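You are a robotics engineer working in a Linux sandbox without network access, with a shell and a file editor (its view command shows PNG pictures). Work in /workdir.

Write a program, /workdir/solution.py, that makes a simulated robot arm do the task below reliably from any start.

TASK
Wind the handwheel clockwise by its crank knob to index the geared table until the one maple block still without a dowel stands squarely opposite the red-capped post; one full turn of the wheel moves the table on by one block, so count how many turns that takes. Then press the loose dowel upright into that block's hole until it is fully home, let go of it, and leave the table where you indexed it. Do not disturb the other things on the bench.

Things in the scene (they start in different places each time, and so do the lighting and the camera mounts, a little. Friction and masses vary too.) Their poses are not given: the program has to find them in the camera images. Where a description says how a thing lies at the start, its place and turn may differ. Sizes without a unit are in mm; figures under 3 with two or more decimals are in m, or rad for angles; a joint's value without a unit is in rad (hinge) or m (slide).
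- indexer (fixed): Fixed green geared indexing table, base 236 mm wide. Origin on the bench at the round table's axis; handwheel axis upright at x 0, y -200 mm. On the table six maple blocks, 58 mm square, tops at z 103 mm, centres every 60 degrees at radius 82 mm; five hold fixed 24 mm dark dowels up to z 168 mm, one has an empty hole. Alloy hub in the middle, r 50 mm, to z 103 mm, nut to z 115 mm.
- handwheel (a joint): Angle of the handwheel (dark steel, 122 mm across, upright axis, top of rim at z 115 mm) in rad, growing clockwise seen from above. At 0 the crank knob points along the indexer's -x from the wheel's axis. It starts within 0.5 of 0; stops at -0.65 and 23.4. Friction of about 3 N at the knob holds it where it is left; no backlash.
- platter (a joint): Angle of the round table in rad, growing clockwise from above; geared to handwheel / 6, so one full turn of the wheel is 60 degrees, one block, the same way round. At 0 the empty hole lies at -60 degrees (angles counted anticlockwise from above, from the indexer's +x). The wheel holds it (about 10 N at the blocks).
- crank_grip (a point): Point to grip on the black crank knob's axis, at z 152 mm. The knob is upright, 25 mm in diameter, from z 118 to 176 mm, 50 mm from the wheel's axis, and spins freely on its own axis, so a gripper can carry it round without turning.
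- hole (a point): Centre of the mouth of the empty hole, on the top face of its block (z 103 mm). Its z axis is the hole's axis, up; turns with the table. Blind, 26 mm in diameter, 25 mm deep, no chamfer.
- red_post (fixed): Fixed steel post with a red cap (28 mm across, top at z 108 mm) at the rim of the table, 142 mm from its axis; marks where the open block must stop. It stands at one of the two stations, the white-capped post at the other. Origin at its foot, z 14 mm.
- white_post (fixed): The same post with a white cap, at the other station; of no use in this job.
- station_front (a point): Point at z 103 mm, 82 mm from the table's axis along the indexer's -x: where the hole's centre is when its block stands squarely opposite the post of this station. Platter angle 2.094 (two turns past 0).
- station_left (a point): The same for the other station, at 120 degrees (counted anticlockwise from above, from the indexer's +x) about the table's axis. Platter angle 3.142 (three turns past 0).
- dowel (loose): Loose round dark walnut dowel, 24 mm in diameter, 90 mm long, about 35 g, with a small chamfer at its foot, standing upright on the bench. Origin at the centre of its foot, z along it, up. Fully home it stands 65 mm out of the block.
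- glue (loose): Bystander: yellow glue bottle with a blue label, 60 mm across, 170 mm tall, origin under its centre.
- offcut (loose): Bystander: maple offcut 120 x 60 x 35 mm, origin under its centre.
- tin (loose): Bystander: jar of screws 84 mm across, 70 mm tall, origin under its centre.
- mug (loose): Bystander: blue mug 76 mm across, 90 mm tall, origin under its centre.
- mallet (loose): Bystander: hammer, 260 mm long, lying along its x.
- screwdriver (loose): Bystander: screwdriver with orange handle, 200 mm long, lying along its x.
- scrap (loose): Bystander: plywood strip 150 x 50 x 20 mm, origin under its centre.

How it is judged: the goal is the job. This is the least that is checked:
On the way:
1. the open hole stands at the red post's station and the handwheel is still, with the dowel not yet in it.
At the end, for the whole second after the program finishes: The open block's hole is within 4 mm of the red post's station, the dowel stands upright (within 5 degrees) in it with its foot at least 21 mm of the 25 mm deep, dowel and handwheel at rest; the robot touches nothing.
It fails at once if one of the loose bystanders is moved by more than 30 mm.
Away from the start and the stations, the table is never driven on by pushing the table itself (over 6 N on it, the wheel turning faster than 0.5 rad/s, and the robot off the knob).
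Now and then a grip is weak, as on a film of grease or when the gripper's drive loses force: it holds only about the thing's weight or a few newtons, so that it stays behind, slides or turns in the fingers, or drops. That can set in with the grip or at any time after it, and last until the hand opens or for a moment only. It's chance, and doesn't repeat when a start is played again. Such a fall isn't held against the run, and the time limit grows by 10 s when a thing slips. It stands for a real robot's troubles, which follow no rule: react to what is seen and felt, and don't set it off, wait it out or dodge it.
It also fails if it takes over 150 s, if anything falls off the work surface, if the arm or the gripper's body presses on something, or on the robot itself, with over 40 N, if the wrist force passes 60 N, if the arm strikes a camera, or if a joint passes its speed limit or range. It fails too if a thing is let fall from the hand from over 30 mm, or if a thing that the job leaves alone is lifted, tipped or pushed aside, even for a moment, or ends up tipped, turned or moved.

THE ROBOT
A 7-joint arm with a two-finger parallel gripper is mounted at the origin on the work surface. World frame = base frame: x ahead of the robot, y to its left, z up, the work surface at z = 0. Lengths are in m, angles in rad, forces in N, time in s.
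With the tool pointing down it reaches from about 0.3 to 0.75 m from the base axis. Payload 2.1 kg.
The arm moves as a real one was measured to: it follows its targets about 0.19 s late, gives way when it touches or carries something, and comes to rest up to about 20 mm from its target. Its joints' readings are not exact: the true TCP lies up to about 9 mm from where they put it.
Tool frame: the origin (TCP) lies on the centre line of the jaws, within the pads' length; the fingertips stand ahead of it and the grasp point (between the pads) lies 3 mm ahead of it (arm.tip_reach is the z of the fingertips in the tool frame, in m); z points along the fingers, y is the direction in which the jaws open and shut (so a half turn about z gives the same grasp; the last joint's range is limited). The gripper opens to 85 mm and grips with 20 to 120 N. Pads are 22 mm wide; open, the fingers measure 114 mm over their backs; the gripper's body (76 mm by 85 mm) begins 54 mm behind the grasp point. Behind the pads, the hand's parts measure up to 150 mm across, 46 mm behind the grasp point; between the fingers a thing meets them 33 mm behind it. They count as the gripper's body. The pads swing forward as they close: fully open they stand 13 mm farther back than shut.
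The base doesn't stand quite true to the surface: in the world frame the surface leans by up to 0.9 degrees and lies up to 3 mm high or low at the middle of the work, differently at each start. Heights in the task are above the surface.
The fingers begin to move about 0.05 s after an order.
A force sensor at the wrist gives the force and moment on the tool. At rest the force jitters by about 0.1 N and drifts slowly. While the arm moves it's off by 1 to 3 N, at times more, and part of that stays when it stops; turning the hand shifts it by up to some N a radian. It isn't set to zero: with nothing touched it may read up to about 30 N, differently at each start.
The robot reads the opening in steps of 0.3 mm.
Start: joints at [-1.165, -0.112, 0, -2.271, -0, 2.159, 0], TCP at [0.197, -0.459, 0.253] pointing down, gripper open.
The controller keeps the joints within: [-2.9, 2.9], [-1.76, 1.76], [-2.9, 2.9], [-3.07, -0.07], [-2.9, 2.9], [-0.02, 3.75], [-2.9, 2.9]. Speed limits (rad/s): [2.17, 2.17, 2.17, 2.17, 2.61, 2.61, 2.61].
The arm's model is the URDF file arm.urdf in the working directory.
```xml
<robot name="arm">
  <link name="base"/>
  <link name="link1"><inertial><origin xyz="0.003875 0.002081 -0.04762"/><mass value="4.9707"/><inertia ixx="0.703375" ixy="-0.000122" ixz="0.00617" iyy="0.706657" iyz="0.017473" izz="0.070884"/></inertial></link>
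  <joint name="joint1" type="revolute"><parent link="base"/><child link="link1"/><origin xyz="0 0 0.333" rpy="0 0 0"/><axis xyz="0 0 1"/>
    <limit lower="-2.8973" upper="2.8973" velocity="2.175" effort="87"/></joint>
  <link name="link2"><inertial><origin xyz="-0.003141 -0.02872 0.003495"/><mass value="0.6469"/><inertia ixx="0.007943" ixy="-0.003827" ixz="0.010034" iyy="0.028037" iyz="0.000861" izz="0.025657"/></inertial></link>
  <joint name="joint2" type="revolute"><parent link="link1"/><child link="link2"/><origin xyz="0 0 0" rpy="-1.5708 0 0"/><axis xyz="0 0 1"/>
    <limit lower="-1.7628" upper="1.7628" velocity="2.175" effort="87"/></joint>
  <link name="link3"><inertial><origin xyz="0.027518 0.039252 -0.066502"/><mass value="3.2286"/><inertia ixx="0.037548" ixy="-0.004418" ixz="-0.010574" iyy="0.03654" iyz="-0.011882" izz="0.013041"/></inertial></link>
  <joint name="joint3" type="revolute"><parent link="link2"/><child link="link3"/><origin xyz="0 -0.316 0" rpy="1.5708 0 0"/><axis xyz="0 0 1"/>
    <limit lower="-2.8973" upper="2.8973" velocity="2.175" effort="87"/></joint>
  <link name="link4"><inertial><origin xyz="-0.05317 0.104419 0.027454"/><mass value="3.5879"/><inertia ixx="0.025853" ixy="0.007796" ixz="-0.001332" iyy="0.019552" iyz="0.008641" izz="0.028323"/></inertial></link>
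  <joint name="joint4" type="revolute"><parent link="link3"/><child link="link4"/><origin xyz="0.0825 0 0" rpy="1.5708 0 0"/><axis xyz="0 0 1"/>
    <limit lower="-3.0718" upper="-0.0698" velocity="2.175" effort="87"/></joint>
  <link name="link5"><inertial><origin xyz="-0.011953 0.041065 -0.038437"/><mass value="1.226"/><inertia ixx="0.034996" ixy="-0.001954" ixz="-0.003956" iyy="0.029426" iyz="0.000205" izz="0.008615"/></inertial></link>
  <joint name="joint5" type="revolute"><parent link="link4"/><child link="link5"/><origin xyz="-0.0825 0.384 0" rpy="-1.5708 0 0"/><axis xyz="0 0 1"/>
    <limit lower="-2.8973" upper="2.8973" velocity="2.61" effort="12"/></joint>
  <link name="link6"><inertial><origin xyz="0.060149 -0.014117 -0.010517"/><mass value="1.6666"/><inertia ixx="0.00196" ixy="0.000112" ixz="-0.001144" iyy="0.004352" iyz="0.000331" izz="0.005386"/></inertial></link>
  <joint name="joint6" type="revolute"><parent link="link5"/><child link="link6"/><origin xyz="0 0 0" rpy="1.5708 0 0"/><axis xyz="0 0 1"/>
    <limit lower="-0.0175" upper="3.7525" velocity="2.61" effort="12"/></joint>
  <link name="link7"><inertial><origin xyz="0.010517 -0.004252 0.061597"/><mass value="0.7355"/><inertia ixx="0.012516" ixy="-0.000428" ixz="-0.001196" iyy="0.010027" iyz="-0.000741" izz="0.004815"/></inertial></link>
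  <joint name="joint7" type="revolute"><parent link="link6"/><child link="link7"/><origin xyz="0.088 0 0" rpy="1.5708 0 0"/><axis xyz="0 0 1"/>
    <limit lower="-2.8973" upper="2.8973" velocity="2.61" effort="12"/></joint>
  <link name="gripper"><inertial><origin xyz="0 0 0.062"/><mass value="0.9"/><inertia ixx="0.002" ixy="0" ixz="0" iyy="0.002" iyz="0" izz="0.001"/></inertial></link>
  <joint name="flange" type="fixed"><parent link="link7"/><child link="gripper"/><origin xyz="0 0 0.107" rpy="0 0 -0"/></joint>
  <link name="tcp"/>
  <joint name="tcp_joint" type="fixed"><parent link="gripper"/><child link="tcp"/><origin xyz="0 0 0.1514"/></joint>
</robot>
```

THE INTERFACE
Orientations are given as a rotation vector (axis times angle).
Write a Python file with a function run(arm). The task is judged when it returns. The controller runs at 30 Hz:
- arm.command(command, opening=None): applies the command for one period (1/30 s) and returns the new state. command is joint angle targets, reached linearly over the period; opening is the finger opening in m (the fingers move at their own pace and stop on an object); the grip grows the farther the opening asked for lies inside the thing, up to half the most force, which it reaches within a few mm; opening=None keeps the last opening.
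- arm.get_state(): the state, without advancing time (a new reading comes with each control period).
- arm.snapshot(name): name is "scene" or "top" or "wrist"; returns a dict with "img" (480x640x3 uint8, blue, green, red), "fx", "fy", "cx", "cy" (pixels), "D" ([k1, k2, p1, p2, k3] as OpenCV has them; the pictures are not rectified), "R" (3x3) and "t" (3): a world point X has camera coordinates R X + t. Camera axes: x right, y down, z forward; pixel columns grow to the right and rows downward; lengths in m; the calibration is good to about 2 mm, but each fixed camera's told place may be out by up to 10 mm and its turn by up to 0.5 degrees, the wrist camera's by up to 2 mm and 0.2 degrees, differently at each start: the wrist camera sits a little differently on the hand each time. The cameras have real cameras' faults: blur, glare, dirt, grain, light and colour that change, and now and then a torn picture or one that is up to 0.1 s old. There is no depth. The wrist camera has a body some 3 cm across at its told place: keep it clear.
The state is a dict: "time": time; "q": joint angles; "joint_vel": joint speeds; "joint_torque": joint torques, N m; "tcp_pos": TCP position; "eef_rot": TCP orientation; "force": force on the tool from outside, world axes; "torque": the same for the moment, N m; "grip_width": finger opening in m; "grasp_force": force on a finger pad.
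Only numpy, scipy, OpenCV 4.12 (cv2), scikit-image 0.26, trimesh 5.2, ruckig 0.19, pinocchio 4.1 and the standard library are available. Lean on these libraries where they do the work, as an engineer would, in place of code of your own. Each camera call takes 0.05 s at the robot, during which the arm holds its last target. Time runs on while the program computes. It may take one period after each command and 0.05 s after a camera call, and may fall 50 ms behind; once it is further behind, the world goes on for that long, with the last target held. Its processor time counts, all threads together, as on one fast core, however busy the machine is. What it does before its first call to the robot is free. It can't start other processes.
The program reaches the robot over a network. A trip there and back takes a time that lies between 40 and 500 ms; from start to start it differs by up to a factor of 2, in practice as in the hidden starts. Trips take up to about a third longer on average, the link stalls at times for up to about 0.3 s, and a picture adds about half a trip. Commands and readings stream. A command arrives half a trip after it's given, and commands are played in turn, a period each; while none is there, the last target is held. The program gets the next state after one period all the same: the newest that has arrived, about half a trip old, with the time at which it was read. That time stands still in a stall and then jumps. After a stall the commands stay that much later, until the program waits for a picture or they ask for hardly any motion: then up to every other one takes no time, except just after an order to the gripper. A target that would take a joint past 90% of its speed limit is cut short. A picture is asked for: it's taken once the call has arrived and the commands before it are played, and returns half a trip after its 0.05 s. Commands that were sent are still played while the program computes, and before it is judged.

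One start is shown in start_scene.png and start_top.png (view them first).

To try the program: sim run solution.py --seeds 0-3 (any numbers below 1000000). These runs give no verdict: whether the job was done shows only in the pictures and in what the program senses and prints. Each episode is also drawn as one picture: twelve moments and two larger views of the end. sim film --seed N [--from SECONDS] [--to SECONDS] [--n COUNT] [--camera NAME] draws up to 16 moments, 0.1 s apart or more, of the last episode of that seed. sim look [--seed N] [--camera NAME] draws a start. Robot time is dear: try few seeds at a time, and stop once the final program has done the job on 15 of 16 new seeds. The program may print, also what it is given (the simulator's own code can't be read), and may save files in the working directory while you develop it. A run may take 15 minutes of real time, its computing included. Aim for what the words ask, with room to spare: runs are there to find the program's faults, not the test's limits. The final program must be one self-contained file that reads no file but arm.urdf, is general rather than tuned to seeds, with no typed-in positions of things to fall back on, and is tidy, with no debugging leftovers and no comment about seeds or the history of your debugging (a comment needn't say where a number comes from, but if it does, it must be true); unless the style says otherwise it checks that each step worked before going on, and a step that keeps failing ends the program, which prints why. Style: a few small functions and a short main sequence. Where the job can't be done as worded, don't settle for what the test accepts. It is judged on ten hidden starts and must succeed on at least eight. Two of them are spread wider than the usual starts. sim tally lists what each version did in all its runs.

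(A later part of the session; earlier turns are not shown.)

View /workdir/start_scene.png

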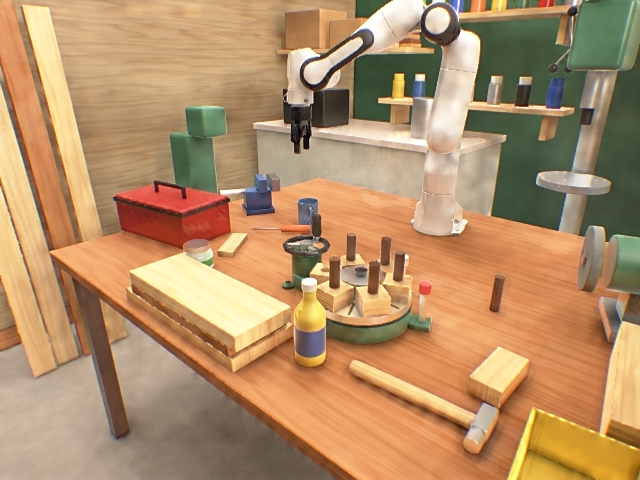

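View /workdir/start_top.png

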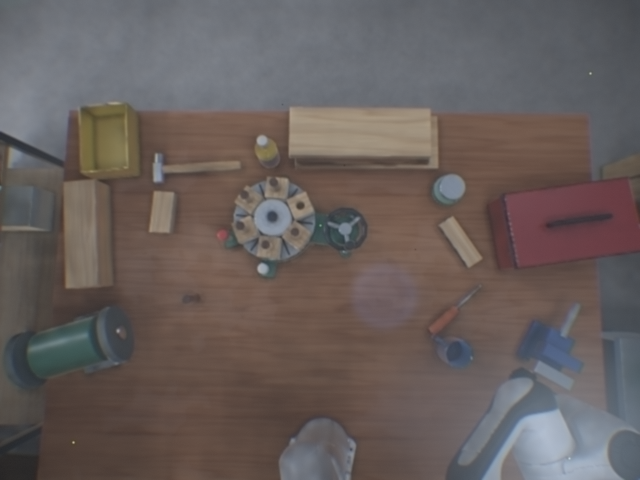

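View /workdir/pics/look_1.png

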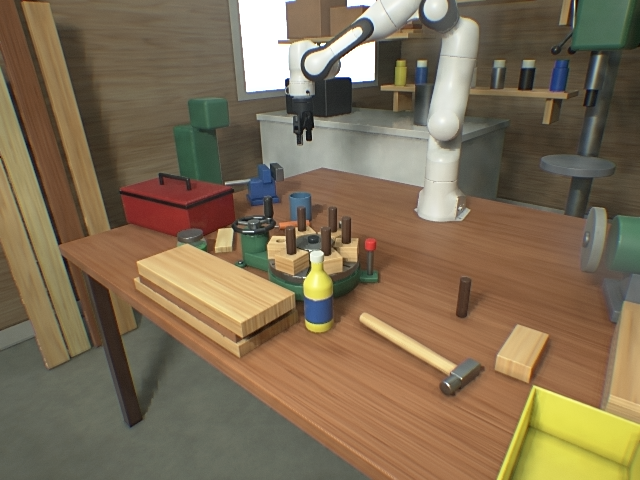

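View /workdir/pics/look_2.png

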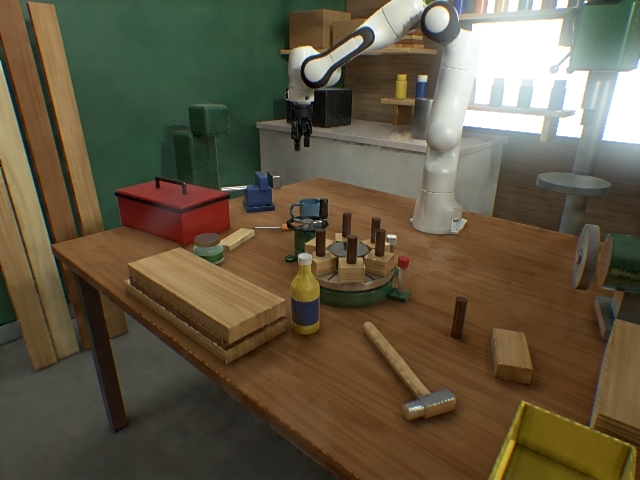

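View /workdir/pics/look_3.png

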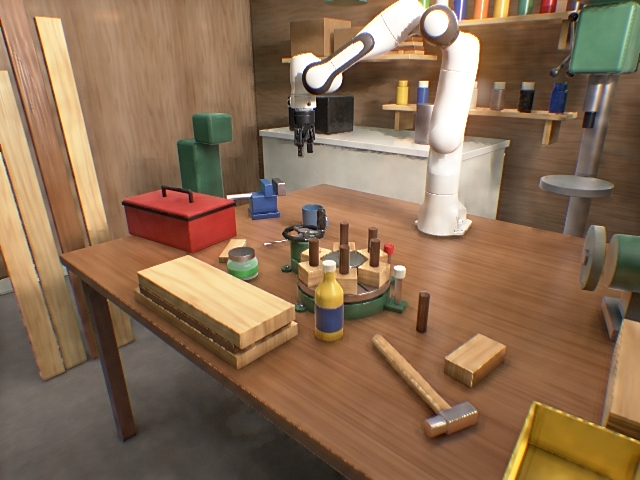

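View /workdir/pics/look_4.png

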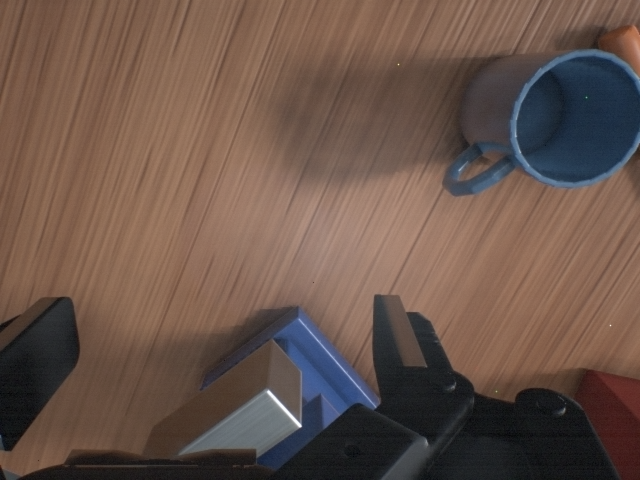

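```bash
cd /workdir; mkdir -p d; cat > p0.py <<'E'
import numpy as np, pickle, time, cv2
from scipy.spatial.transform import Rotation as Rot
def run(arm):
    np.set_printoptions(precision=4,suppress=True)
    s=arm.get_state(); print(s); print(arm.tip_reach, [a for a in dir(arm) if not a.startswith('_')])
    out={}
    for n in ('scene','top','wrist'):
        t0=arm.get_state()['time']
        c=arm.snapshot(n); out[n]=c
        print(n,{k:v for k,v in c.items() if k!='img'}, -c['R'].T@c['t'], arm.get_state()['time']-t0)
    R=Rot.from_rotvec(s['eef_rot']).as_matrix()
    print(R.T@(-c['R'].T@c['t']-s['tcp_pos']), R.T@c['R'].T)
    q=np.array(s['q'])
    for i in range(20):
        s=arm.command(q,0.0); print(s['time'],s['grip_width'],s['grasp_force'],s['force'])
    pickle.dump(out,open('d/p0_%d.pkl'%(abs(hash(c['img'].tobytes()))%10000),'wb'))
E
sim run p0.py --seeds 0; ls d pics
```

```text
seed 0: ran (3.79 s)
  peaks (forces smoothed over 0.04 s; joint_speed as a share of its limit): {'wrist_N': 0.12, 'joint_speed': 0.01}
  printed:
    {'time': 0.0, 'q': array([-1.165 , -0.1069,  0.    , -2.27  , -0.    ,  2.1592,  0.    ]), 'joint_vel': array([-0.003 , -0.0014, -0.0024, -0.    ,  0.0013,  0.0052,  0.0006]), 'joint_torque': array([ -0.0896, -26.6638,  -0.2019,  22.7641,   0.5772,   2.5576,
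            -0.0906]), 'tcp_pos': array([ 0.1974, -0.4594,  0.2513]), 'eef_rot': array([-2.6217,  1.7271,  0.0051]), 'force': array([  4.8777,   9.446 , -15.8266]), 'torque': array([ 0.2925, -0.0167,  0.0785]), 'grasp_force': 0.0, 'grip_width': 0.08554199999999999}
    0.022 ['IKError', 'command', 'get_state', 'snapshot', 'tip_reach']
    scene {'fx': 431.4, 'fy': 430.9333333333333, 'cx': 329.1466666666667, 'cy': 240.1, 'D': array([-0.0546,  0.0641,  0.0003, -0.    , -0.0207]), 'R': array([[-0.6335,  0.7735,  0.018 ],
           [ 0.2919,  0.2604, -0.9203],
           [-0.7166, -0.5778, -0.3907]]), 't': array([ 0.3526, -0.065 ,  1.5442])} [1.3488 0.6364 0.5373] 0.375
    top {'fx': 426.15999999999997, 'fy': 426.15999999999997, 'cx': 319.5, 'cy': 239.5, 'D': array([-0.05,  0.06,  0.  ,  0.  ,  0.  ]), 'R': array([[ 0.0082, -0.9999, -0.009 ],
           [-0.9945, -0.0072, -0.1043],
           [ 0.1042,  0.0099, -0.9945]]), 't': array([0.0024, 0.582 , 1.2107])} [ 0.4526 -0.0054  1.2647] 0.5667
    wrist {'fx': 487.3, 'fy': 487.3, 'cx': 311.8, 'cy': 209.8, 'D': array([ 0.16, -0.22,  0.  ,  0.  ,  0.  ]), 'R': array([[ 0.9193,  0.3935, -0.0001],
           [ 0.3781, -0.8833,  0.2774],
           [ 0.1091, -0.255 , -0.9608]]), 't': array([-0.022 , -0.516 ,  0.2379])} [ 0.1893 -0.3864  0.3717] 0.5333000000000001
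    [-0.0706 -0.0214 -0.1201] [[ 0.0014  0.9597  0.2811]
     [-1.      0.0013  0.0004]
     [ 0.0001 -0.2811  0.9597]]
    1.5083 0.08554199999999999 0.0 [  4.9431   9.5018 -15.8803]
    1.5417 0.08554199999999999 0.0 [  4.9456   9.4357 -15.8814]
    1.575 0.08554199999999999 0.0 [  4.9498   9.4417 -15.8442]
    1.5833 0.08554199999999999 0.0 [  4.9617   9.4769 -15.8403]
    1.6 0.08554199999999999 0.0 [  4.8677   9.5096 -15.9494]
    1.6333 0.08554199999999999 0.0 [  4.8776   9.3453 -15.8196]
    1.6667 0.08554199999999999 0.0 [  4.9604   9.4325 -15.8714]
    1.7 0.08554199999999999 0.0 [  4.9681   9.3616 -15.9043]
    1.725 0.08554199999999999 0.0 [  4.8777   9.4848 -15.8909]
    1.7417 0.08554199999999999 0.0 [  4.8994   9.4175 -15.796 ]
    1.775 0.08554199999999999 0.0 [  4.9244   9.4979 -15.8064]
    1.8083 0.08554199999999999 0.0 [  4.9414   9.4807 -15.8753]
    1.8417 0.08554199999999999 0.0 [  4.8624   9.4549 -15.8608]
    1.9583 0.07536599999999999 0.0 [  5.0904   9.3394 -15.8303]
    1.9917 0.07091399999999999 0.0 [  5.0607   9.6147 -15.8011]
    2.0167 0.06741599999999999 0.0 [  4.8767   9.5483 -15.8749]
    2.0417 0.06391799999999999 0.0 [  5.1204   9.6153 -16.0493]
    2.075 0.059148 0.0 [  4.8944   9.4674 -16.1099]
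    2.1083 0.05406 0.0 [  4.789    9.5855 -16.0449]
    2.1417 0.048971999999999995 0.0 [  4.6917   9.7854 -16.1031]
seed 0 drawn, picture: /workdir/pics/film_1_0.png
1 run
d:
p0_1434.pkl

pics:
film_1_0.png
look_1.png
look_2.png
look_3.png
look_4.png
```

```bash
cd /workdir; cat > base.py <<'E'
import numpy as np, pickle, cv2, pinocchio as pin
from scipy.spatial.transform import Rotation as Rot
M=pin.buildModelFromUrdf('arm.urdf'); DATA=M.createData(); TCP=M.getFrameId('tcp')
def fk(q):
    pin.framesForwardKinematics(M,DATA,np.asarray(q)); T=DATA.oMf[TCP]; return T.translation.copy(),T.rotation.copy()
def jac(q): return pin.computeFrameJacobian(M,DATA,np.asarray(q),TCP,pin.LOCAL_WORLD_ALIGNED)
def ik(p,R,q):
    q=q.copy()
    for _ in range(30):
        p0,R0=fk(q); e=np.r_[p-p0,pin.log3(R@R0.T)]
        if np.abs(e).max()<1e-6: break
        J=jac(q); J[:,2]=0
        q+=np.linalg.lstsq(J,e,rcond=None)[0]
    return q
def down(yaw): return Rot.from_euler('z',yaw).as_matrix()@np.diag([1.,-1,-1])
class Rb:
    def __init__(s,arm):
        s.arm=arm; s.s=arm.get_state(); s.q=np.array(s.s['q']); s.q[2]=0; s.log=[]; s.pics=[]
    def cmd(s,q,o=None):
        s.q=q; s.s=s.arm.command(q,o); s.log.append((q.copy(),s.s))
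    def wait(s,t,o=None):
        for _ in range(int(t*30)): s.cmd(s.q,o)
    def move(s,p,R,T):
        p0,R0=fk(s.q); w=pin.log3(R@R0.T); n=int(T*30)
        for i in range(1,n+1):
            u=i/n; u=u**3*(10-15*u+6*u*u)
            s.cmd(ik(p0+u*(np.array(p)-p0),pin.exp3(u*w)@R0,s.q))
    def snap(s,n):
        c=s.arm.snapshot(n); c['name']=n; c['state']=s.arm.get_state(); s.pics.append(c); return c
    def save(s,tag):
        import os
        i=0
        while os.path.exists(f'd/{tag}_{i}.pkl'): i+=1
        pickle.dump((s.log,s.pics),open(f'd/{tag}_{i}.pkl','wb')); print('saved',tag,i)
E
cat > p1.py <<'E'
exec(open('base.py').read())
def run(arm):
    np.set_printoptions(precision=4,suppress=True)
    r=Rb(arm); r.snap('top'); r.snap('scene')
    for p,y,T in [((0.42,-0.15,0.38),0,2.5),((0.55,0.05,0.38),0,1.5),((0.55,0.05,0.28),0,1.5),((0.5,0.3,0.3),0,2)]:
        r.move(p,down(y),T); r.wait(1.2)
        print(p,r.s['tcp_pos']-p,r.s['q']-r.q,r.s['force']); r.snap('wrist')
    # small steps
    for k in range(6):
        r.move(np.array(p)+[0.002*(k+1),0,0],down(0),0.2); r.wait(0.9); print(r.s['tcp_pos']-p)
    r.save('p1')
E
sim run p1.py --seeds 0-2
```

```text
seed 0: ran (23.83 s)
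  peaks (forces smoothed over 0.04 s; joint_speed as a share of its limit): {'wrist_N': 1.21, 'joint_speed': 0.3}
  printed:
    (0.42, -0.15, 0.38) [ 0.0001 -0.0007 -0.0058] [-0.007  -0.0108  0.0057 -0.0282  0.      0.0338  0.0134] [  3.7177   9.0391 -16.0964]
    (0.55, 0.05, 0.38) [ 0.001  -0.0014 -0.0056] [-0.0084 -0.0085  0.0057 -0.0278 -0.      0.0344 -0.0239] [  3.9186   9.148  -15.9817]
    (0.55, 0.05, 0.28) [-0.0007 -0.0016 -0.0009] [-0.0085  0.0119  0.0057  0.0169  0.     -0.0248 -0.0238] [  3.8095   9.0821 -15.7817]
    (0.5, 0.3, 0.3) [ 0.0003 -0.0009 -0.0051] [-0.0073 -0.0086  0.0057 -0.0281  0.      0.0353 -0.0232] [  3.6639   8.9391 -15.9696]
    [ 0.0016 -0.0001 -0.005 ]
    [ 0.0032  0.0005 -0.005 ]
    [ 0.0051  0.0008 -0.005 ]
    [ 0.0069  0.0011 -0.005 ]
    [ 0.0088  0.0014 -0.005 ]
    [ 0.0106  0.0016 -0.0051]
    saved p1 2
seed 1: ran (24.51 s)
  peaks (forces smoothed over 0.04 s; joint_speed as a share of its limit): {'wrist_N': 1.33, 'joint_speed': 0.3}
  printed:
    (0.42, -0.15, 0.38) [ 0.0001 -0.0006 -0.0058] [-0.0068 -0.0107  0.0058 -0.0281 -0.      0.0338  0.0136] [ 1.5729 -8.1671 -4.1586]
    (0.55, 0.05, 0.38) [ 0.0011 -0.0006 -0.0058] [-0.007  -0.0077  0.0058 -0.0271 -0.      0.0344 -0.0228] [ 1.7251 -8.2355 -3.9837]
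    (0.55, 0.05, 0.28) [-0.0009 -0.0008 -0.0005] [-0.007   0.011   0.0058  0.0167 -0.     -0.0253 -0.0229] [ 1.8075 -8.2119 -4.0478]
    (0.5, 0.3, 0.3) [ 0.0003 -0.0009 -0.0051] [-0.0074 -0.0086  0.0058 -0.0281 -0.      0.0353 -0.0232] [ 1.785  -8.433  -4.0734]
    [ 0.0015 -0.0002 -0.005 ]
    [ 0.0032  0.0005 -0.0051]
    [ 0.005   0.0007 -0.005 ]
    [ 0.007  0.001 -0.005]
    [ 0.0088  0.0013 -0.005 ]
    [ 0.0107  0.0016 -0.005 ]
    saved p1 1
seed 2: ran (24.63 s)
  peaks (forces smoothed over 0.04 s; joint_speed as a share of its limit): {'wrist_N': 1.08, 'joint_speed': 0.3}
  printed:
    (0.42, -0.15, 0.38) [ 0.0001 -0.0007 -0.0058] [-0.0066 -0.0107  0.0055 -0.0282  0.      0.0338  0.0135] [ -0.1515  -3.1318 -13.2187]
    (0.55, 0.05, 0.38) [ 0.0011 -0.0007 -0.0058] [-0.0069 -0.0076  0.0055 -0.0271  0.      0.0344 -0.023 ] [ -0.4157  -3.2164 -13.5275]
    (0.55, 0.05, 0.28) [-0.0008 -0.0008 -0.0009] [-0.0069  0.0119  0.0055  0.017   0.     -0.0248 -0.023 ] [ -0.3572  -3.3297 -13.3508]
    (0.5, 0.3, 0.3) [ 0.0003 -0.0009 -0.0051] [-0.007  -0.0086  0.0055 -0.0281 -0.      0.0353 -0.0232] [ -0.6042  -3.0472 -13.4062]
    [ 0.0016 -0.0001 -0.005 ]
    [ 0.0032  0.0005 -0.0051]
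    [ 0.005   0.0008 -0.005 ]
    [ 0.0069  0.0011 -0.005 ]
    [ 0.0087  0.0013 -0.005 ]
    [ 0.0106  0.0016 -0.0051]
    saved p1 0
seed 0 drawn, picture: /workdir/pics/film_4_0.png
seed 1 drawn, picture: /workdir/pics/film_4_1.png
seed 2 drawn, picture: /workdir/pics/film_4_2.png
3 run
```

```bash
cd /workdir; python -c "import matplotlib; print(matplotlib.__version__)"; cat > v.py <<'E'
import pickle,sys,cv2,numpy as np
def montage(ims,fn,w=2):
    ims=list(ims)
    while len(ims)%w: ims.append(np.zeros_like(ims[0]))
    cv2.imwrite(fn,np.vstack([np.hstack(ims[i:i+w]) for i in range(0,len(ims),w)]))
if __name__=='__main__':
    log,pics=pickle.load(open(sys.argv[1],'rb'))
    montage([p['img'] for p in pics],sys.argv[2],3)
E
for i in 0 1 2; do python v.py d/p1_$i.pkl m$i.png; done
```

View /workdir/m0.png

View /workdir/m1.png

View /workdir/m2.png

```text
Traceback (most recent call last):
  File "<string>", line 1, in <module>
    import matplotlib; print(matplotlib.__version__)
    ^^^^^^^^^^^^^^^^^
ModuleNotFoundError: No module named 'matplotlib'
```

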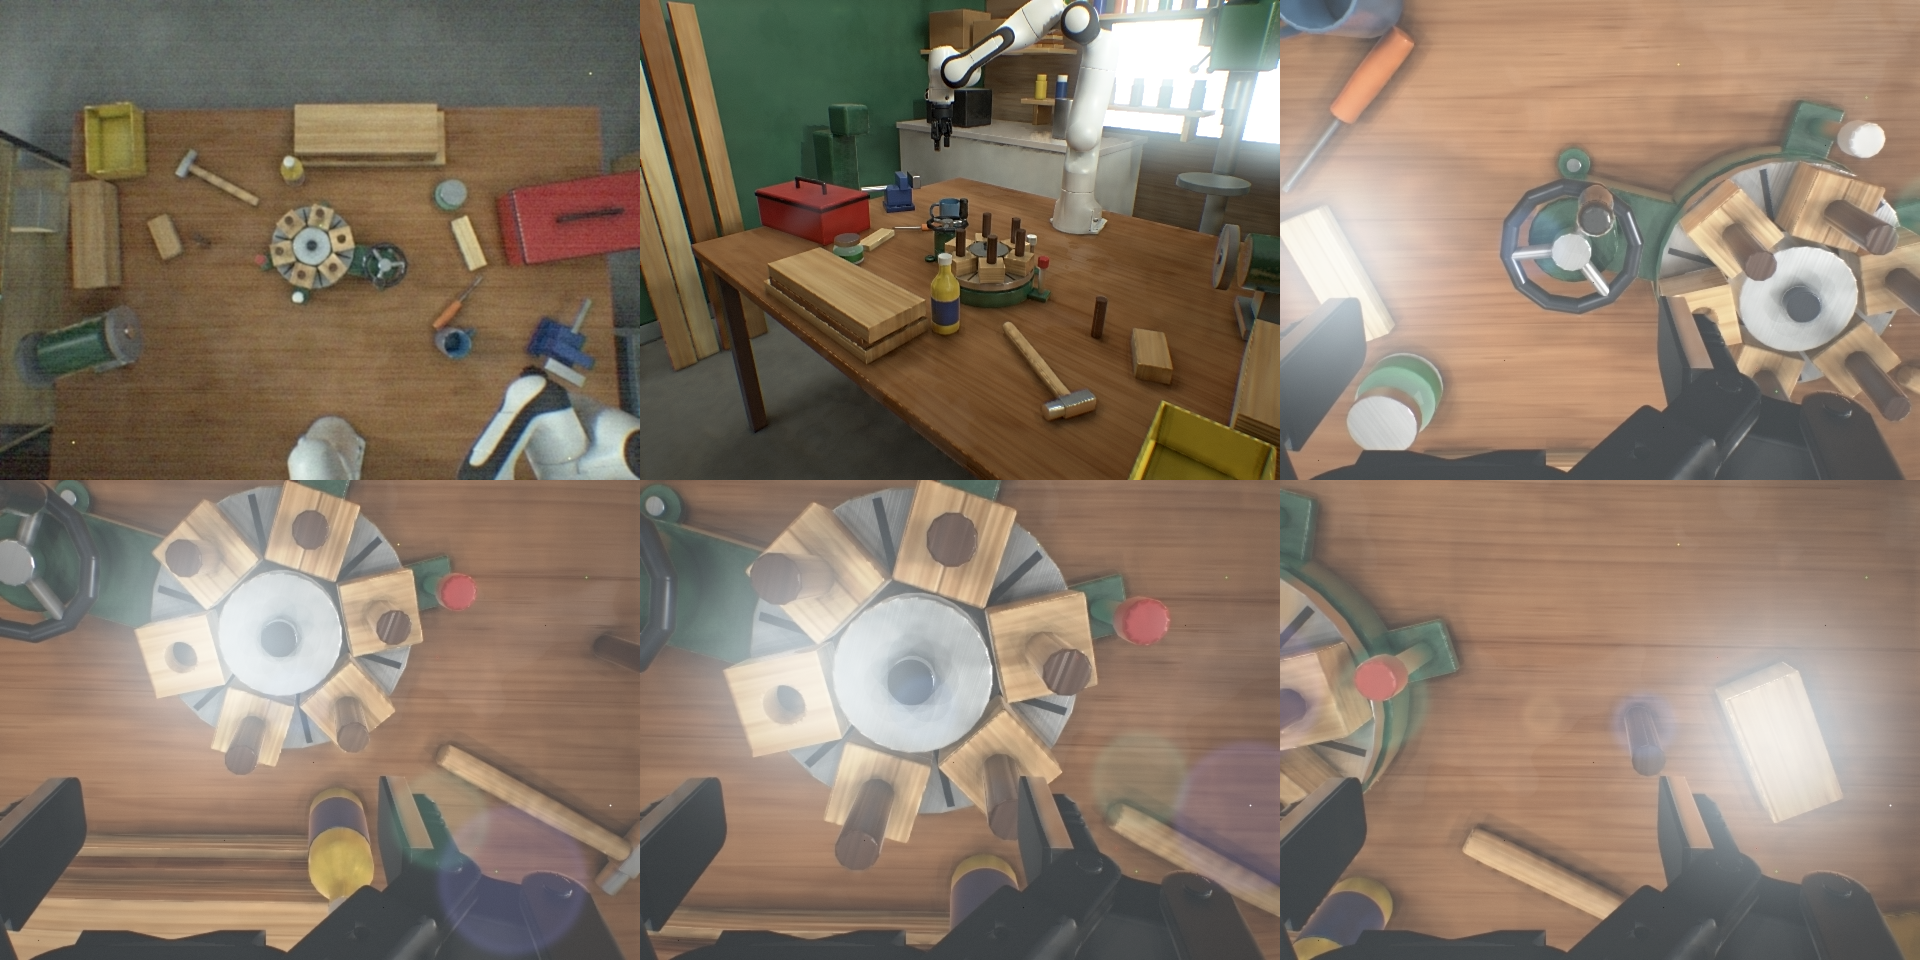

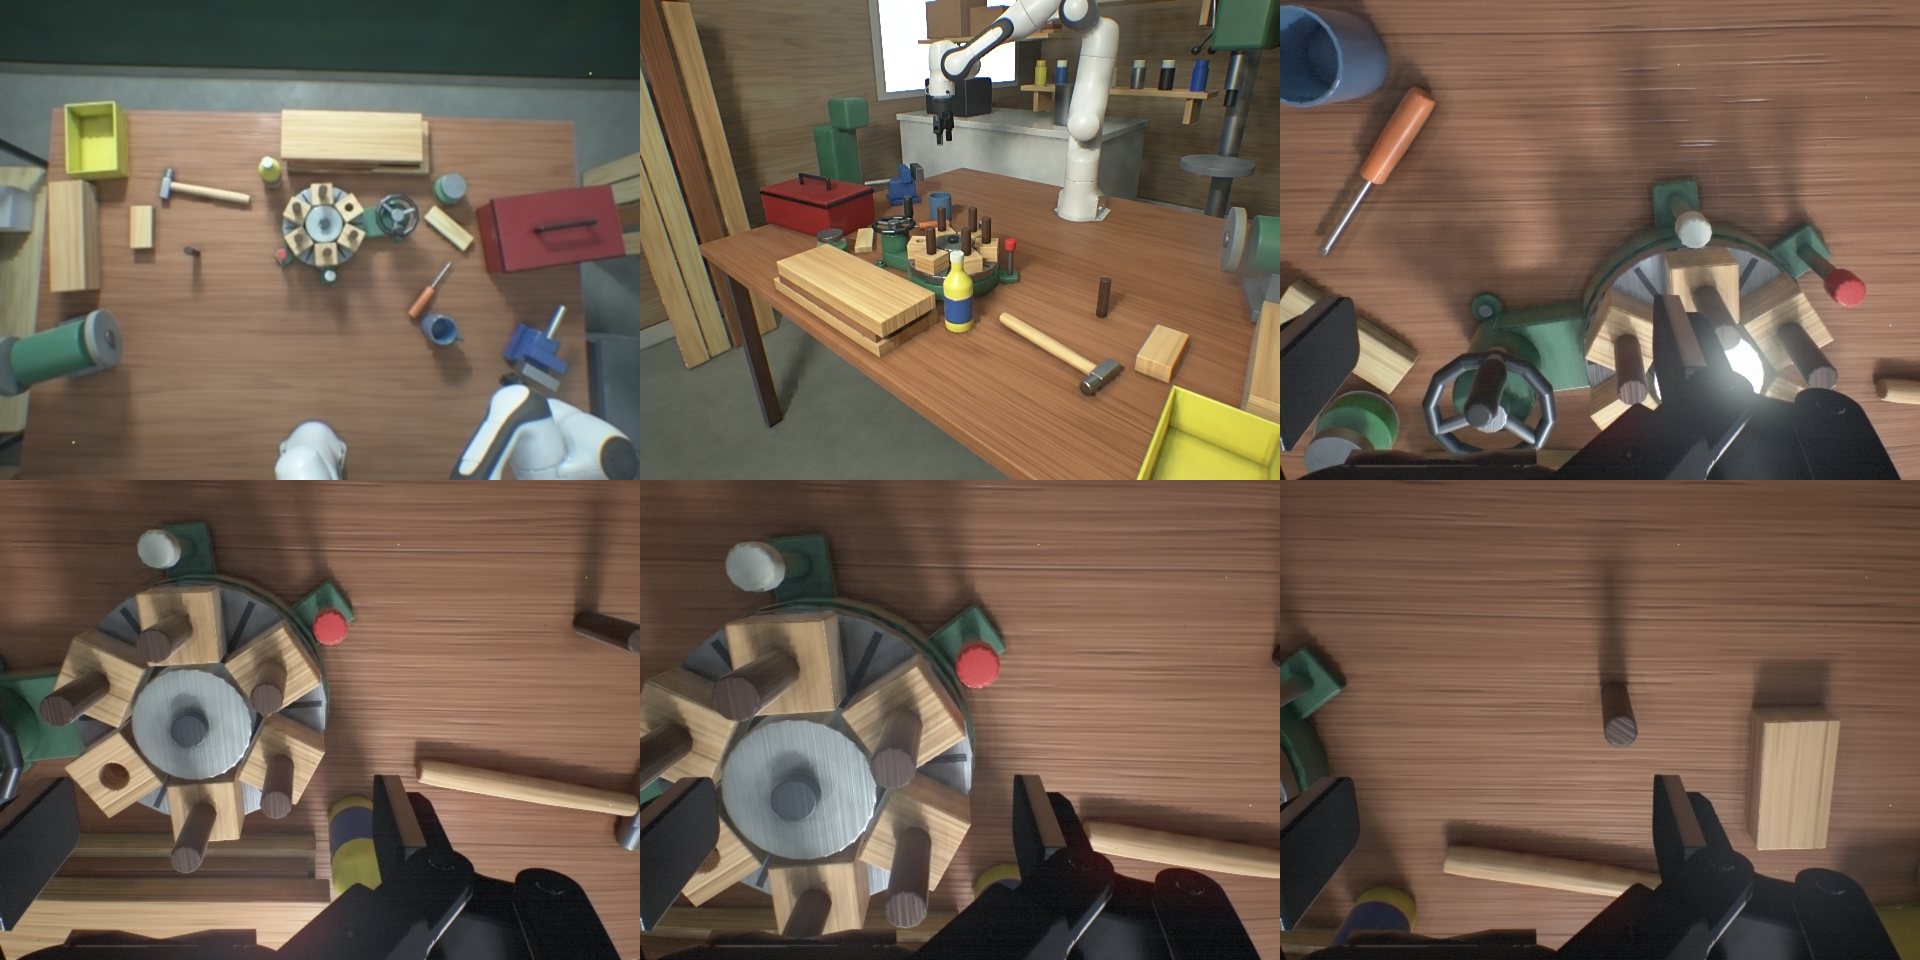

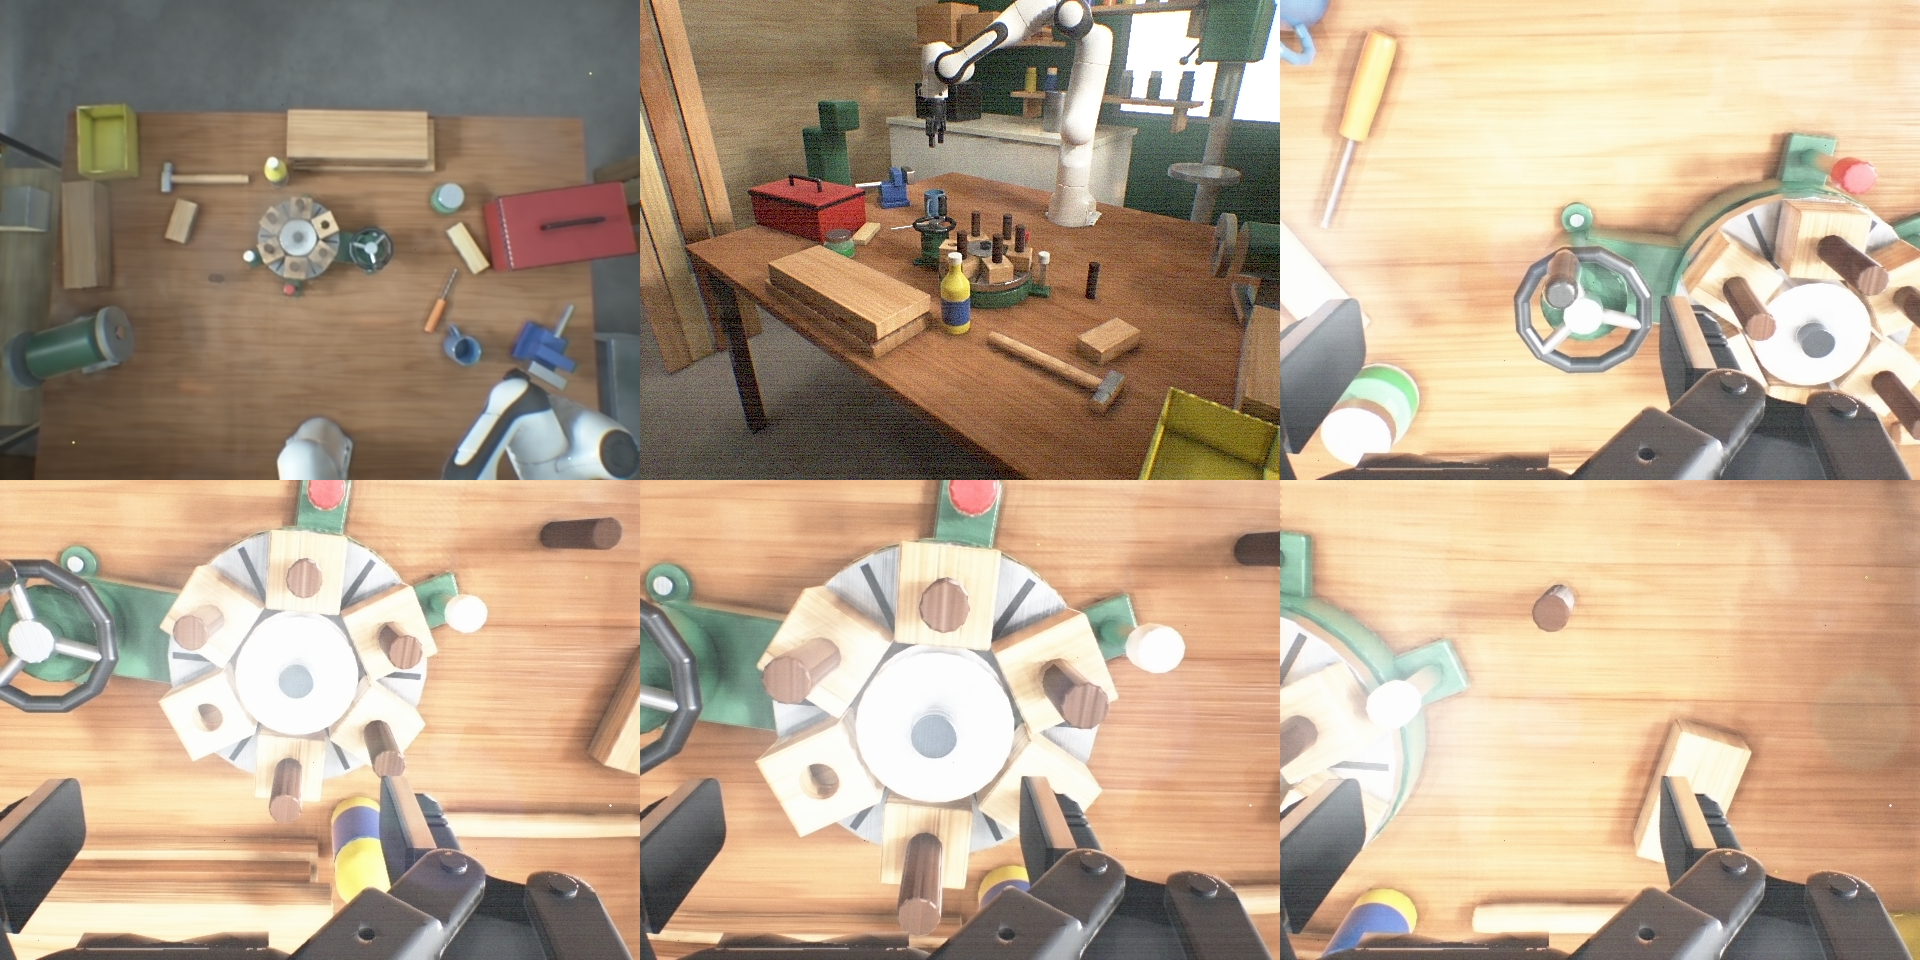

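```bash
cd /workdir; cat > a1.py <<'E'
exec(open('base.py').read())
np.set_printoptions(precision=4,suppress=True,linewidth=200)
log,pics=pickle.load(open('d/p1_1.pkl','rb'))
for i in range(0,len(log),5):
    q,s=log[i]; print(i,round(s['time'],3),q-s['q'],s['joint_vel'].round(2))
for p in pics[2:]:
    s=p['state']; P,R=fk(s['q']); print(s['time'],P-s['tcp_pos'],R.T@(-p['R'].T@p['t']-P),Rot.from_matrix(R.T@p['R'].T).as_rotvec())
print(np.std([l[1]['q'] for l in log[-6:]],0))
E
python a1.py
```

```text
0 1.233 [ 0. -0.  0. -0.  0.  0. -0.] [-0.  0.  0. -0.  0. -0.  0.]
5 1.3 [ 0.003  -0.0032  0.     -0.0021 -0.     -0.0011 -0.0023] [ 0. -0.  0.  0. -0.  0.  0.]
10 1.467 [ 0.0165 -0.018  -0.     -0.0115  0.     -0.0065 -0.0126] [ 0. -0. -0. -0. -0. -0. -0.]
15 1.667 [ 0.0461 -0.0484  0.     -0.0297 -0.     -0.0185 -0.034 ] [-0.  0.  0. -0. -0. -0.  0.]
20 1.833 [ 0.0948 -0.0953 -0.     -0.0543  0.0001 -0.0391 -0.0656] [ 0.    0.01  0.    0.    0.   -0.    0.  ]
25 2.042 [ 0.1622 -0.1513 -0.     -0.079   0.0001 -0.0694 -0.1043] [ 0.03  0.    0.   -0.    0.   -0.   -0.  ]
30 2.092 [ 0.2476 -0.2075  0.     -0.0961  0.0001 -0.1081 -0.1446] [ 0.06 -0.    0.    0.    0.   -0.   -0.04]
35 2.4 [ 0.2982 -0.2385  0.     -0.0911  0.0002 -0.1455 -0.1524] [ 0.26 -0.16  0.   -0.08  0.   -0.09 -0.1 ]
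40 2.533 [ 0.3734 -0.2437 -0.0004 -0.0651  0.0002 -0.1762 -0.1728] [ 0.28 -0.23 -0.   -0.1  -0.   -0.14 -0.19]
45 2.733 [ 0.4041 -0.1987 -0.0005 -0.0138  0.0002 -0.1792 -0.1616] [ 0.48 -0.33  0.   -0.12 -0.   -0.22 -0.22]
50 2.8 [ 0.4626 -0.1726 -0.001   0.0309  0.0001 -0.1971 -0.1762] [ 0.53 -0.35  0.01 -0.11  0.   -0.24 -0.22]
55 3.067 [ 0.3755 -0.0721 -0.0048  0.0853  0.0001 -0.1537 -0.1443] [ 0.64 -0.29  0.01 -0.   -0.   -0.26 -0.21]
60 3.233 [ 0.3168 -0.0168 -0.0056  0.1163  0.     -0.1338 -0.1288] [ 0.65 -0.22  0.   -0.   -0.   -0.19 -0.2 ]
65 3.358 [ 0.2657  0.0151 -0.0058  0.133  -0.     -0.1217 -0.116 ] [ 0.61 -0.14 -0.    0.07 -0.   -0.18 -0.18]
70 3.525 [ 0.1814  0.031  -0.0059  0.1192 -0.     -0.0961 -0.0906] [ 0.52 -0.02 -0.    0.18  0.   -0.17 -0.17]
75 3.717 [ 0.0969  0.0316 -0.0058  0.0857  0.     -0.0676 -0.061 ] [ 0.37  0.   -0.    0.16  0.   -0.13 -0.14]
80 3.883 [ 0.0463  0.0301 -0.0059  0.0612 -0.     -0.0493 -0.0405] [ 0.24  0.02 -0.    0.13  0.   -0.09 -0.11]
85 4.067 [ 0.0162  0.0226 -0.0058  0.0413 -0.     -0.0384 -0.0253] [ 0.1   0.05  0.    0.08  0.   -0.04 -0.06]
90 4.183 [ 0.0085  0.0171 -0.0058  0.0339 -0.     -0.0356 -0.0196] [ 0.04  0.04 -0.    0.05  0.   -0.01 -0.04]
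95 4.367 [ 0.0068  0.0118 -0.0058  0.0292  0.     -0.0344 -0.0149] [ 0.    0.02  0.    0.01 -0.   -0.   -0.01]
100 4.483 [ 0.0068  0.0108 -0.0059  0.0285 -0.     -0.0342 -0.014 ] [ 0.    0.01  0.    0.    0.    0.   -0.  ]
105 4.733 [ 0.0068  0.0107 -0.0058  0.0282 -0.     -0.0338 -0.0136] [ 0. -0.  0.  0.  0. -0.  0.]
110 4.892 [ 0.0068  0.0107 -0.0058  0.0281  0.     -0.0338 -0.0136] [-0. -0. -0.  0.  0. -0. -0.]
115 5.767 [ 0.0128  0.0126 -0.0059  0.0299 -0.     -0.0336 -0.0076] [-0.  0. -0.  0. -0.  0. -0.]
120 5.933 [ 0.0462  0.0247 -0.0059  0.0411 -0.     -0.0326  0.0258] [-0.  0. -0. -0.  0.  0. -0.]
125 6.0 [ 0.1129  0.0544 -0.0059  0.0688 -0.     -0.0307  0.0925] [ 0. -0.  0.  0. -0.  0. -0.]
130 6.125 [ 0.2011  0.1056 -0.0059  0.1185  0.     -0.0292  0.1807] [-0. -0. -0. -0. -0.  0. -0.]
135 6.292 [ 0.2902  0.1742 -0.0058  0.1883  0.     -0.0306  0.2706] [ 0.03  0.01 -0.    0.01 -0.    0.   -0.  ]
140 6.592 [ 0.3134  0.2317 -0.0059  0.2508 -0.     -0.0362  0.3197] [0.36 0.12 0.   0.12 0.   0.   0.32]
145 6.767 [ 0.2809  0.2568 -0.0059  0.2835 -0.     -0.0437  0.2908] [ 0.54  0.25  0.    0.25 -0.    0.    0.53]
150 6.9 [ 0.2279  0.246  -0.0059  0.2778 -0.     -0.0485  0.2393] [ 0.57  0.35 -0.    0.35 -0.    0.    0.56]
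155 7.1 [ 0.1277  0.1726 -0.0059  0.2053 -0.     -0.0495  0.1416] [ 0.44  0.41 -0.    0.41 -0.   -0.    0.43]
160 7.267 [ 0.0648  0.1049 -0.0059  0.1361  0.     -0.0495  0.0793] [ 0.32  0.39  0.    0.4   0.   -0.    0.31]
165 7.433 [ 0.0238  0.0485 -0.0059  0.077  -0.     -0.0476  0.0394] [ 0.17  0.28  0.    0.3   0.   -0.03  0.17]
170 7.6 [ 0.0079  0.0164 -0.0058  0.0419  0.     -0.0415  0.0238] [ 0.03  0.11 -0.    0.13 -0.   -0.03  0.03]
175 7.767 [ 0.007   0.0078 -0.0058  0.0303  0.     -0.0371  0.0228] [-0.    0.01  0.    0.03 -0.   -0.02 -0.  ]
180 7.917 [ 0.007   0.0077 -0.0058  0.0278 -0.     -0.0349  0.0229] [ 0.   -0.   -0.    0.01  0.   -0.01  0.  ]
185 8.092 [ 0.007   0.0076 -0.0058  0.0271  0.     -0.0344  0.0228] [-0. -0. -0.  0.  0. -0. -0.]
190 8.208 [ 0.007   0.0077 -0.0058  0.0272  0.     -0.0344  0.0228] [ 0. -0. -0.  0. -0.  0. -0.]
195 9.067 [ 0.007   0.0077 -0.0058  0.0256 -0.     -0.0328  0.0229] [ 0. -0.  0.  0.  0.  0.  0.]
200 9.2 [ 0.007   0.0084 -0.0058  0.0132 -0.     -0.0198  0.0228] [-0. -0. -0.  0. -0. -0. -0.]
205 9.4 [ 0.007   0.0108 -0.0058 -0.0146 -0.      0.0104  0.0228] [-0.  0. -0.  0. -0. -0. -0.]
210 9.525 [ 0.007   0.0163 -0.0058 -0.0537 -0.      0.0551  0.0229] [ 0. -0.  0. -0. -0.  0.  0.]
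215 9.692 [ 0.007   0.0252 -0.0058 -0.0955 -0.      0.1063  0.0228] [ 0.    0.01 -0.    0.    0.    0.    0.  ]
220 9.867 [ 0.007   0.0303 -0.0058 -0.1312 -0.      0.1542  0.0228] [-0.    0.06 -0.   -0.02  0.    0.    0.  ]
225 10.058 [ 0.007   0.0285 -0.0058 -0.1386  0.      0.1782  0.0228] [-0.    0.07 -0.   -0.18 -0.    0.2  -0.  ]
230 10.233 [ 0.007   0.0223 -0.0058 -0.1141  0.      0.1511  0.0228] [-0.    0.08  0.   -0.23 -0.    0.3   0.  ]
235 10.4 [ 0.007   0.0112 -0.0058 -0.0797  0.      0.1081  0.0228] [-0.    0.07 -0.   -0.19  0.    0.23  0.  ]
240 10.542 [ 0.007   0.0027 -0.0058 -0.0563 -0.      0.0774  0.0228] [-0.    0.05 -0.   -0.16 -0.    0.21 -0.  ]
245 10.708 [ 0.007  -0.005  -0.0058 -0.033  -0.      0.0464  0.0228] [-0.    0.04  0.   -0.12  0.    0.15  0.  ]
250 10.892 [ 0.007  -0.0104 -0.0058 -0.0196 -0.      0.0292  0.0228] [ 0.    0.01 -0.   -0.04  0.    0.05  0.  ]
255 11.025 [ 0.007  -0.011  -0.0058 -0.0168 -0.      0.0259  0.0228] [ 0.    0.   -0.   -0.   -0.    0.01 -0.  ]
260 11.2 [ 0.007  -0.011  -0.0058 -0.0167  0.      0.0253  0.0229] [ 0.  0.  0.  0.  0.  0. -0.]
265 11.375 [ 0.007  -0.011  -0.0058 -0.0167 -0.      0.0253  0.0228] [-0. -0. -0. -0.  0. -0.  0.]
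270 11.525 [ 0.007  -0.0109 -0.0058 -0.0168 -0.      0.0253  0.0228] [-0. -0. -0.  0.  0.  0.  0.]
275 12.383 [ 0.0075 -0.0111 -0.0058 -0.0168  0.      0.0252  0.0234] [ 0.  0. -0. -0.  0.  0.  0.]
280 12.517 [ 0.0158 -0.0128 -0.0058 -0.018   0.      0.0247  0.0316] [ 0. -0. -0. -0. -0.  0.  0.]
285 12.717 [ 0.0399 -0.017  -0.0058 -0.0204  0.      0.0228  0.0558] [ 0.  0.  0.  0.  0. -0.  0.]
290 12.817 [ 0.0823 -0.0222 -0.0058 -0.0218 -0.      0.0191  0.0981] [ 0. -0.  0. -0.  0. -0. -0.]
295 12.975 [ 0.1408 -0.0244 -0.0058 -0.018   0.      0.013   0.1564] [ 0. -0.  0.  0. -0.  0.  0.]
300 13.192 [ 0.2032 -0.02   -0.0058 -0.0046 -0.      0.0042  0.2167] [ 0.09 -0.   -0.   -0.   -0.    0.    0.1 ]
305 13.358 [ 0.249  -0.007  -0.0058  0.0194  0.     -0.007   0.2616] [ 0.21 -0.    0.   -0.    0.   -0.    0.22]
310 13.525 [ 0.268   0.0126 -0.0058  0.0514  0.     -0.0193  0.2806] [ 0.33  0.    0.   -0.    0.   -0.    0.33]
315 13.683 [ 0.2615  0.0342 -0.0058  0.0848  0.     -0.0311  0.2746] [ 0.4 -0.   0.  -0.   0.  -0.   0.4]
320 13.883 [ 0.232   0.0532 -0.0058  0.1117 -0.     -0.0403  0.248 ] [ 0.25 -0.   -0.    0.02 -0.    0.    0.27]
325 14.017 [ 0.2107  0.0637 -0.0058  0.1227 -0.     -0.0456  0.2244] [ 0.34  0.   -0.    0.05 -0.   -0.    0.34]
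330 14.225 [ 0.1375  0.0659 -0.0058  0.112   0.     -0.0472  0.1514] [ 0.39  0.03  0.    0.1  -0.    0.    0.38]
335 14.375 [ 0.0835  0.0572 -0.0058  0.093   0.     -0.0472  0.0988] [ 0.32  0.09 -0.    0.15  0.   -0.    0.31]
340 14.542 [ 0.0401  0.039  -0.0058  0.0679 -0.     -0.0464  0.0564] [ 0.2   0.12  0.    0.15  0.   -0.02  0.2 ]
345 14.708 [ 0.0161  0.0216 -0.0058  0.0459 -0.     -0.0415  0.0325] [ 0.09  0.09  0.    0.11 -0.   -0.03  0.09]
350 14.867 [ 0.0079  0.0119 -0.0058  0.0335 -0.     -0.0378  0.024 ] [ 0.02  0.04 -0.    0.05 -0.   -0.02  0.02]
355 15.017 [ 0.0074  0.0088 -0.0058  0.0292 -0.     -0.0362  0.0233] [-0.    0.01 -0.    0.01  0.   -0.01  0.  ]
360 15.175 [ 0.0074  0.0086 -0.0058  0.0283 -0.     -0.0354  0.0232] [-0. -0.  0. -0.  0. -0. -0.]
365 15.308 [ 0.0074  0.0086 -0.0058  0.0281 -0.     -0.0353  0.0232] [ 0. -0. -0.  0.  0. -0. -0.]
370 16.067 [ 0.0071  0.0097 -0.0058  0.0295 -0.     -0.0356  0.0228] [-0.  0. -0. -0. -0.  0.  0.]
375 16.35 [ 0.0057  0.0138 -0.0058  0.0347 -0.     -0.0368  0.0214] [ 0.  0.  0. -0. -0.  0. -0.]
380 16.492 [ 0.0057  0.0138 -0.0059  0.0348 -0.     -0.0368  0.0214] [-0.  0. -0. -0. -0.  0.  0.]
385 16.7 [ 0.0057  0.0138 -0.0058  0.0348 -0.     -0.0368  0.0214] [-0.  0.  0.  0.  0.  0. -0.]
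390 16.833 [ 0.0057  0.0138 -0.0058  0.0347 -0.     -0.0368  0.0214] [-0.  0. -0.  0. -0. -0.  0.]
395 17.008 [ 0.0057  0.0121 -0.0058  0.0319  0.     -0.0361  0.0214] [ 0.    0.01 -0.    0.02  0.   -0.01  0.  ]
400 17.208 [ 0.0057  0.0098 -0.0058  0.0293 -0.     -0.0356  0.0214] [ 0.    0.01  0.    0.01  0.   -0.    0.  ]
405 17.308 [ 0.0043  0.0135 -0.0058  0.0343  0.     -0.0368  0.02  ] [-0.  0.  0. -0. -0. -0.  0.]
410 17.517 [ 0.0039  0.0144 -0.0058  0.0355 -0.     -0.037   0.0197] [-0. -0. -0. -0. -0. -0.  0.]
415 17.667 [ 0.0039  0.0145 -0.0058  0.0355 -0.     -0.0369  0.0197] [-0. -0.  0. -0.  0. -0. -0.]
420 17.833 [ 0.0039  0.0143 -0.0058  0.0351  0.     -0.0368  0.0197] [-0.    0.01  0.    0.01 -0.   -0.    0.  ]
425 18.0 [ 0.0039  0.0123 -0.0056  0.0321 -0.     -0.0361  0.0197] [ 0.    0.02 -0.    0.02 -0.   -0.   -0.  ]
430 18.175 [ 0.0039  0.01   -0.0054  0.0296  0.     -0.0357  0.0196] [ 0.    0.01 -0.    0.01  0.   -0.   -0.  ]
435 18.358 [ 0.0038  0.0094 -0.0053  0.0291 -0.     -0.0356  0.0196] [-0.  0.  0.  0.  0. -0. -0.]
440 18.542 [ 0.0022  0.0144 -0.0053  0.0355 -0.     -0.037   0.0179] [-0. -0.  0.  0.  0. -0.  0.]
445 18.692 [ 0.0021  0.0144 -0.0053  0.0354  0.     -0.037   0.0179] [ 0. -0.  0.  0.  0. -0.  0.]
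450 18.85 [ 0.0022  0.0144 -0.0053  0.0355 -0.     -0.0369  0.0179] [ 0. -0.  0. -0.  0. -0. -0.]
455 19.025 [ 0.0021  0.0143 -0.0052  0.0351 -0.     -0.0368  0.0179] [-0.    0.01 -0.    0.    0.   -0.   -0.  ]
460 19.208 [ 0.0022  0.0122 -0.0045  0.032  -0.     -0.0361  0.0179] [-0.    0.02 -0.01  0.02  0.   -0.01 -0.  ]
465 19.325 [ 0.0021  0.0105 -0.0041  0.0301 -0.     -0.0358  0.0179] [-0.    0.01 -0.    0.01  0.    0.    0.  ]
470 19.483 [ 0.0013  0.012  -0.0041  0.0325 -0.     -0.0364  0.017 ] [ 0.  0. -0.  0.  0.  0.  0.]
475 19.658 [ 0.0005  0.0144 -0.0041  0.0356 -0.     -0.0371  0.0162] [ 0.  0.  0. -0.  0. -0.  0.]
480 19.875 [ 0.0004  0.0144 -0.0041  0.0355 -0.     -0.037   0.0162] [-0.  0.  0.  0. -0. -0.  0.]
485 20.033 [ 0.0004  0.0144 -0.004   0.0353 -0.     -0.0369  0.0162] [-0.    0.   -0.    0.01 -0.    0.    0.  ]
490 20.208 [ 0.0005  0.0119 -0.0032  0.0317 -0.     -0.036   0.0162] [-0.    0.01 -0.    0.02  0.   -0.   -0.  ]
495 20.375 [ 0.0004  0.0099 -0.0028  0.0295  0.     -0.0357  0.0162] [ 0.    0.    0.    0.01 -0.    0.    0.  ]
500 20.542 [ 0.0005  0.0093 -0.0029  0.0289 -0.     -0.0356  0.0162] [-0.  0.  0.  0.  0. -0. -0.]
505 20.692 [-0.0012  0.0143 -0.0029  0.0354 -0.     -0.037   0.0145] [ 0. -0.  0.  0.  0.  0. -0.]
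510 20.833 [-0.0013  0.0145 -0.0029  0.0356  0.     -0.037   0.0145] [ 0.  0. -0.  0. -0.  0.  0.]
515 21.0 [-0.0013  0.0144 -0.0029  0.0356 -0.     -0.037   0.0145] [ 0.  0. -0.  0.  0. -0.  0.]
520 21.208 [-0.0013  0.0142 -0.0028  0.0352 -0.     -0.0369  0.0145] [-0.    0.   -0.    0.01 -0.   -0.    0.  ]
525 21.375 [-0.0013  0.0118 -0.002   0.0316 -0.     -0.036   0.0145] [ 0.    0.02 -0.    0.02  0.   -0.01  0.  ]
530 21.542 [-0.0013  0.0099 -0.0017  0.0295 -0.     -0.0357  0.0145] [ 0.    0.01 -0.    0.    0.   -0.    0.  ]
535 21.692 [-0.0016  0.0104 -0.0017  0.0305 -0.     -0.0359  0.0141] [ 0.  0. -0.  0.  0.  0. -0.]
540 21.742 [-0.003   0.0145 -0.0017  0.0358 -0.     -0.0372  0.0128] [-0. -0.  0.  0.  0. -0.  0.]
545 21.9 [-0.003   0.0145 -0.0017  0.0357  0.     -0.0371  0.0128] [-0. -0. -0. -0. -0. -0.  0.]
550 22.183 [-0.003   0.0144 -0.0017  0.0356 -0.     -0.037   0.0128] [-0. -0. -0.  0.  0.  0.  0.]
555 22.375 [-0.003   0.0124 -0.001   0.0324 -0.     -0.0362  0.0128] [-0.    0.01 -0.    0.02  0.   -0.01 -0.  ]
560 22.542 [-0.003   0.0101 -0.0005  0.0298  0.     -0.0357  0.0128] [-0.    0.01 -0.    0.01 -0.    0.   -0.  ]
565 22.683 [-0.003   0.0093 -0.0005  0.0291 -0.     -0.0356  0.0128] [ 0.  0. -0.  0.  0. -0.  0.]
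5.6 [ 0.  0. -0.] [-0.0707 -0.0214 -0.12  ] [-0.2238  0.2233 -1.5579]
8.9333 [-0.  0. -0.] [-0.0707 -0.0214 -0.1201] [-0.2238  0.2234 -1.5579]
12.2833 [-0.  0.  0.] [-0.0707 -0.0214 -0.1201] [-0.2238  0.2234 -1.5578]
16.0 [-0.  0.  0.] [-0.0707 -0.0214 -0.1201] [-0.2238  0.2234 -1.5579]
[0.     0.0002 0.     0.0002 0.     0.     0.    ]
```

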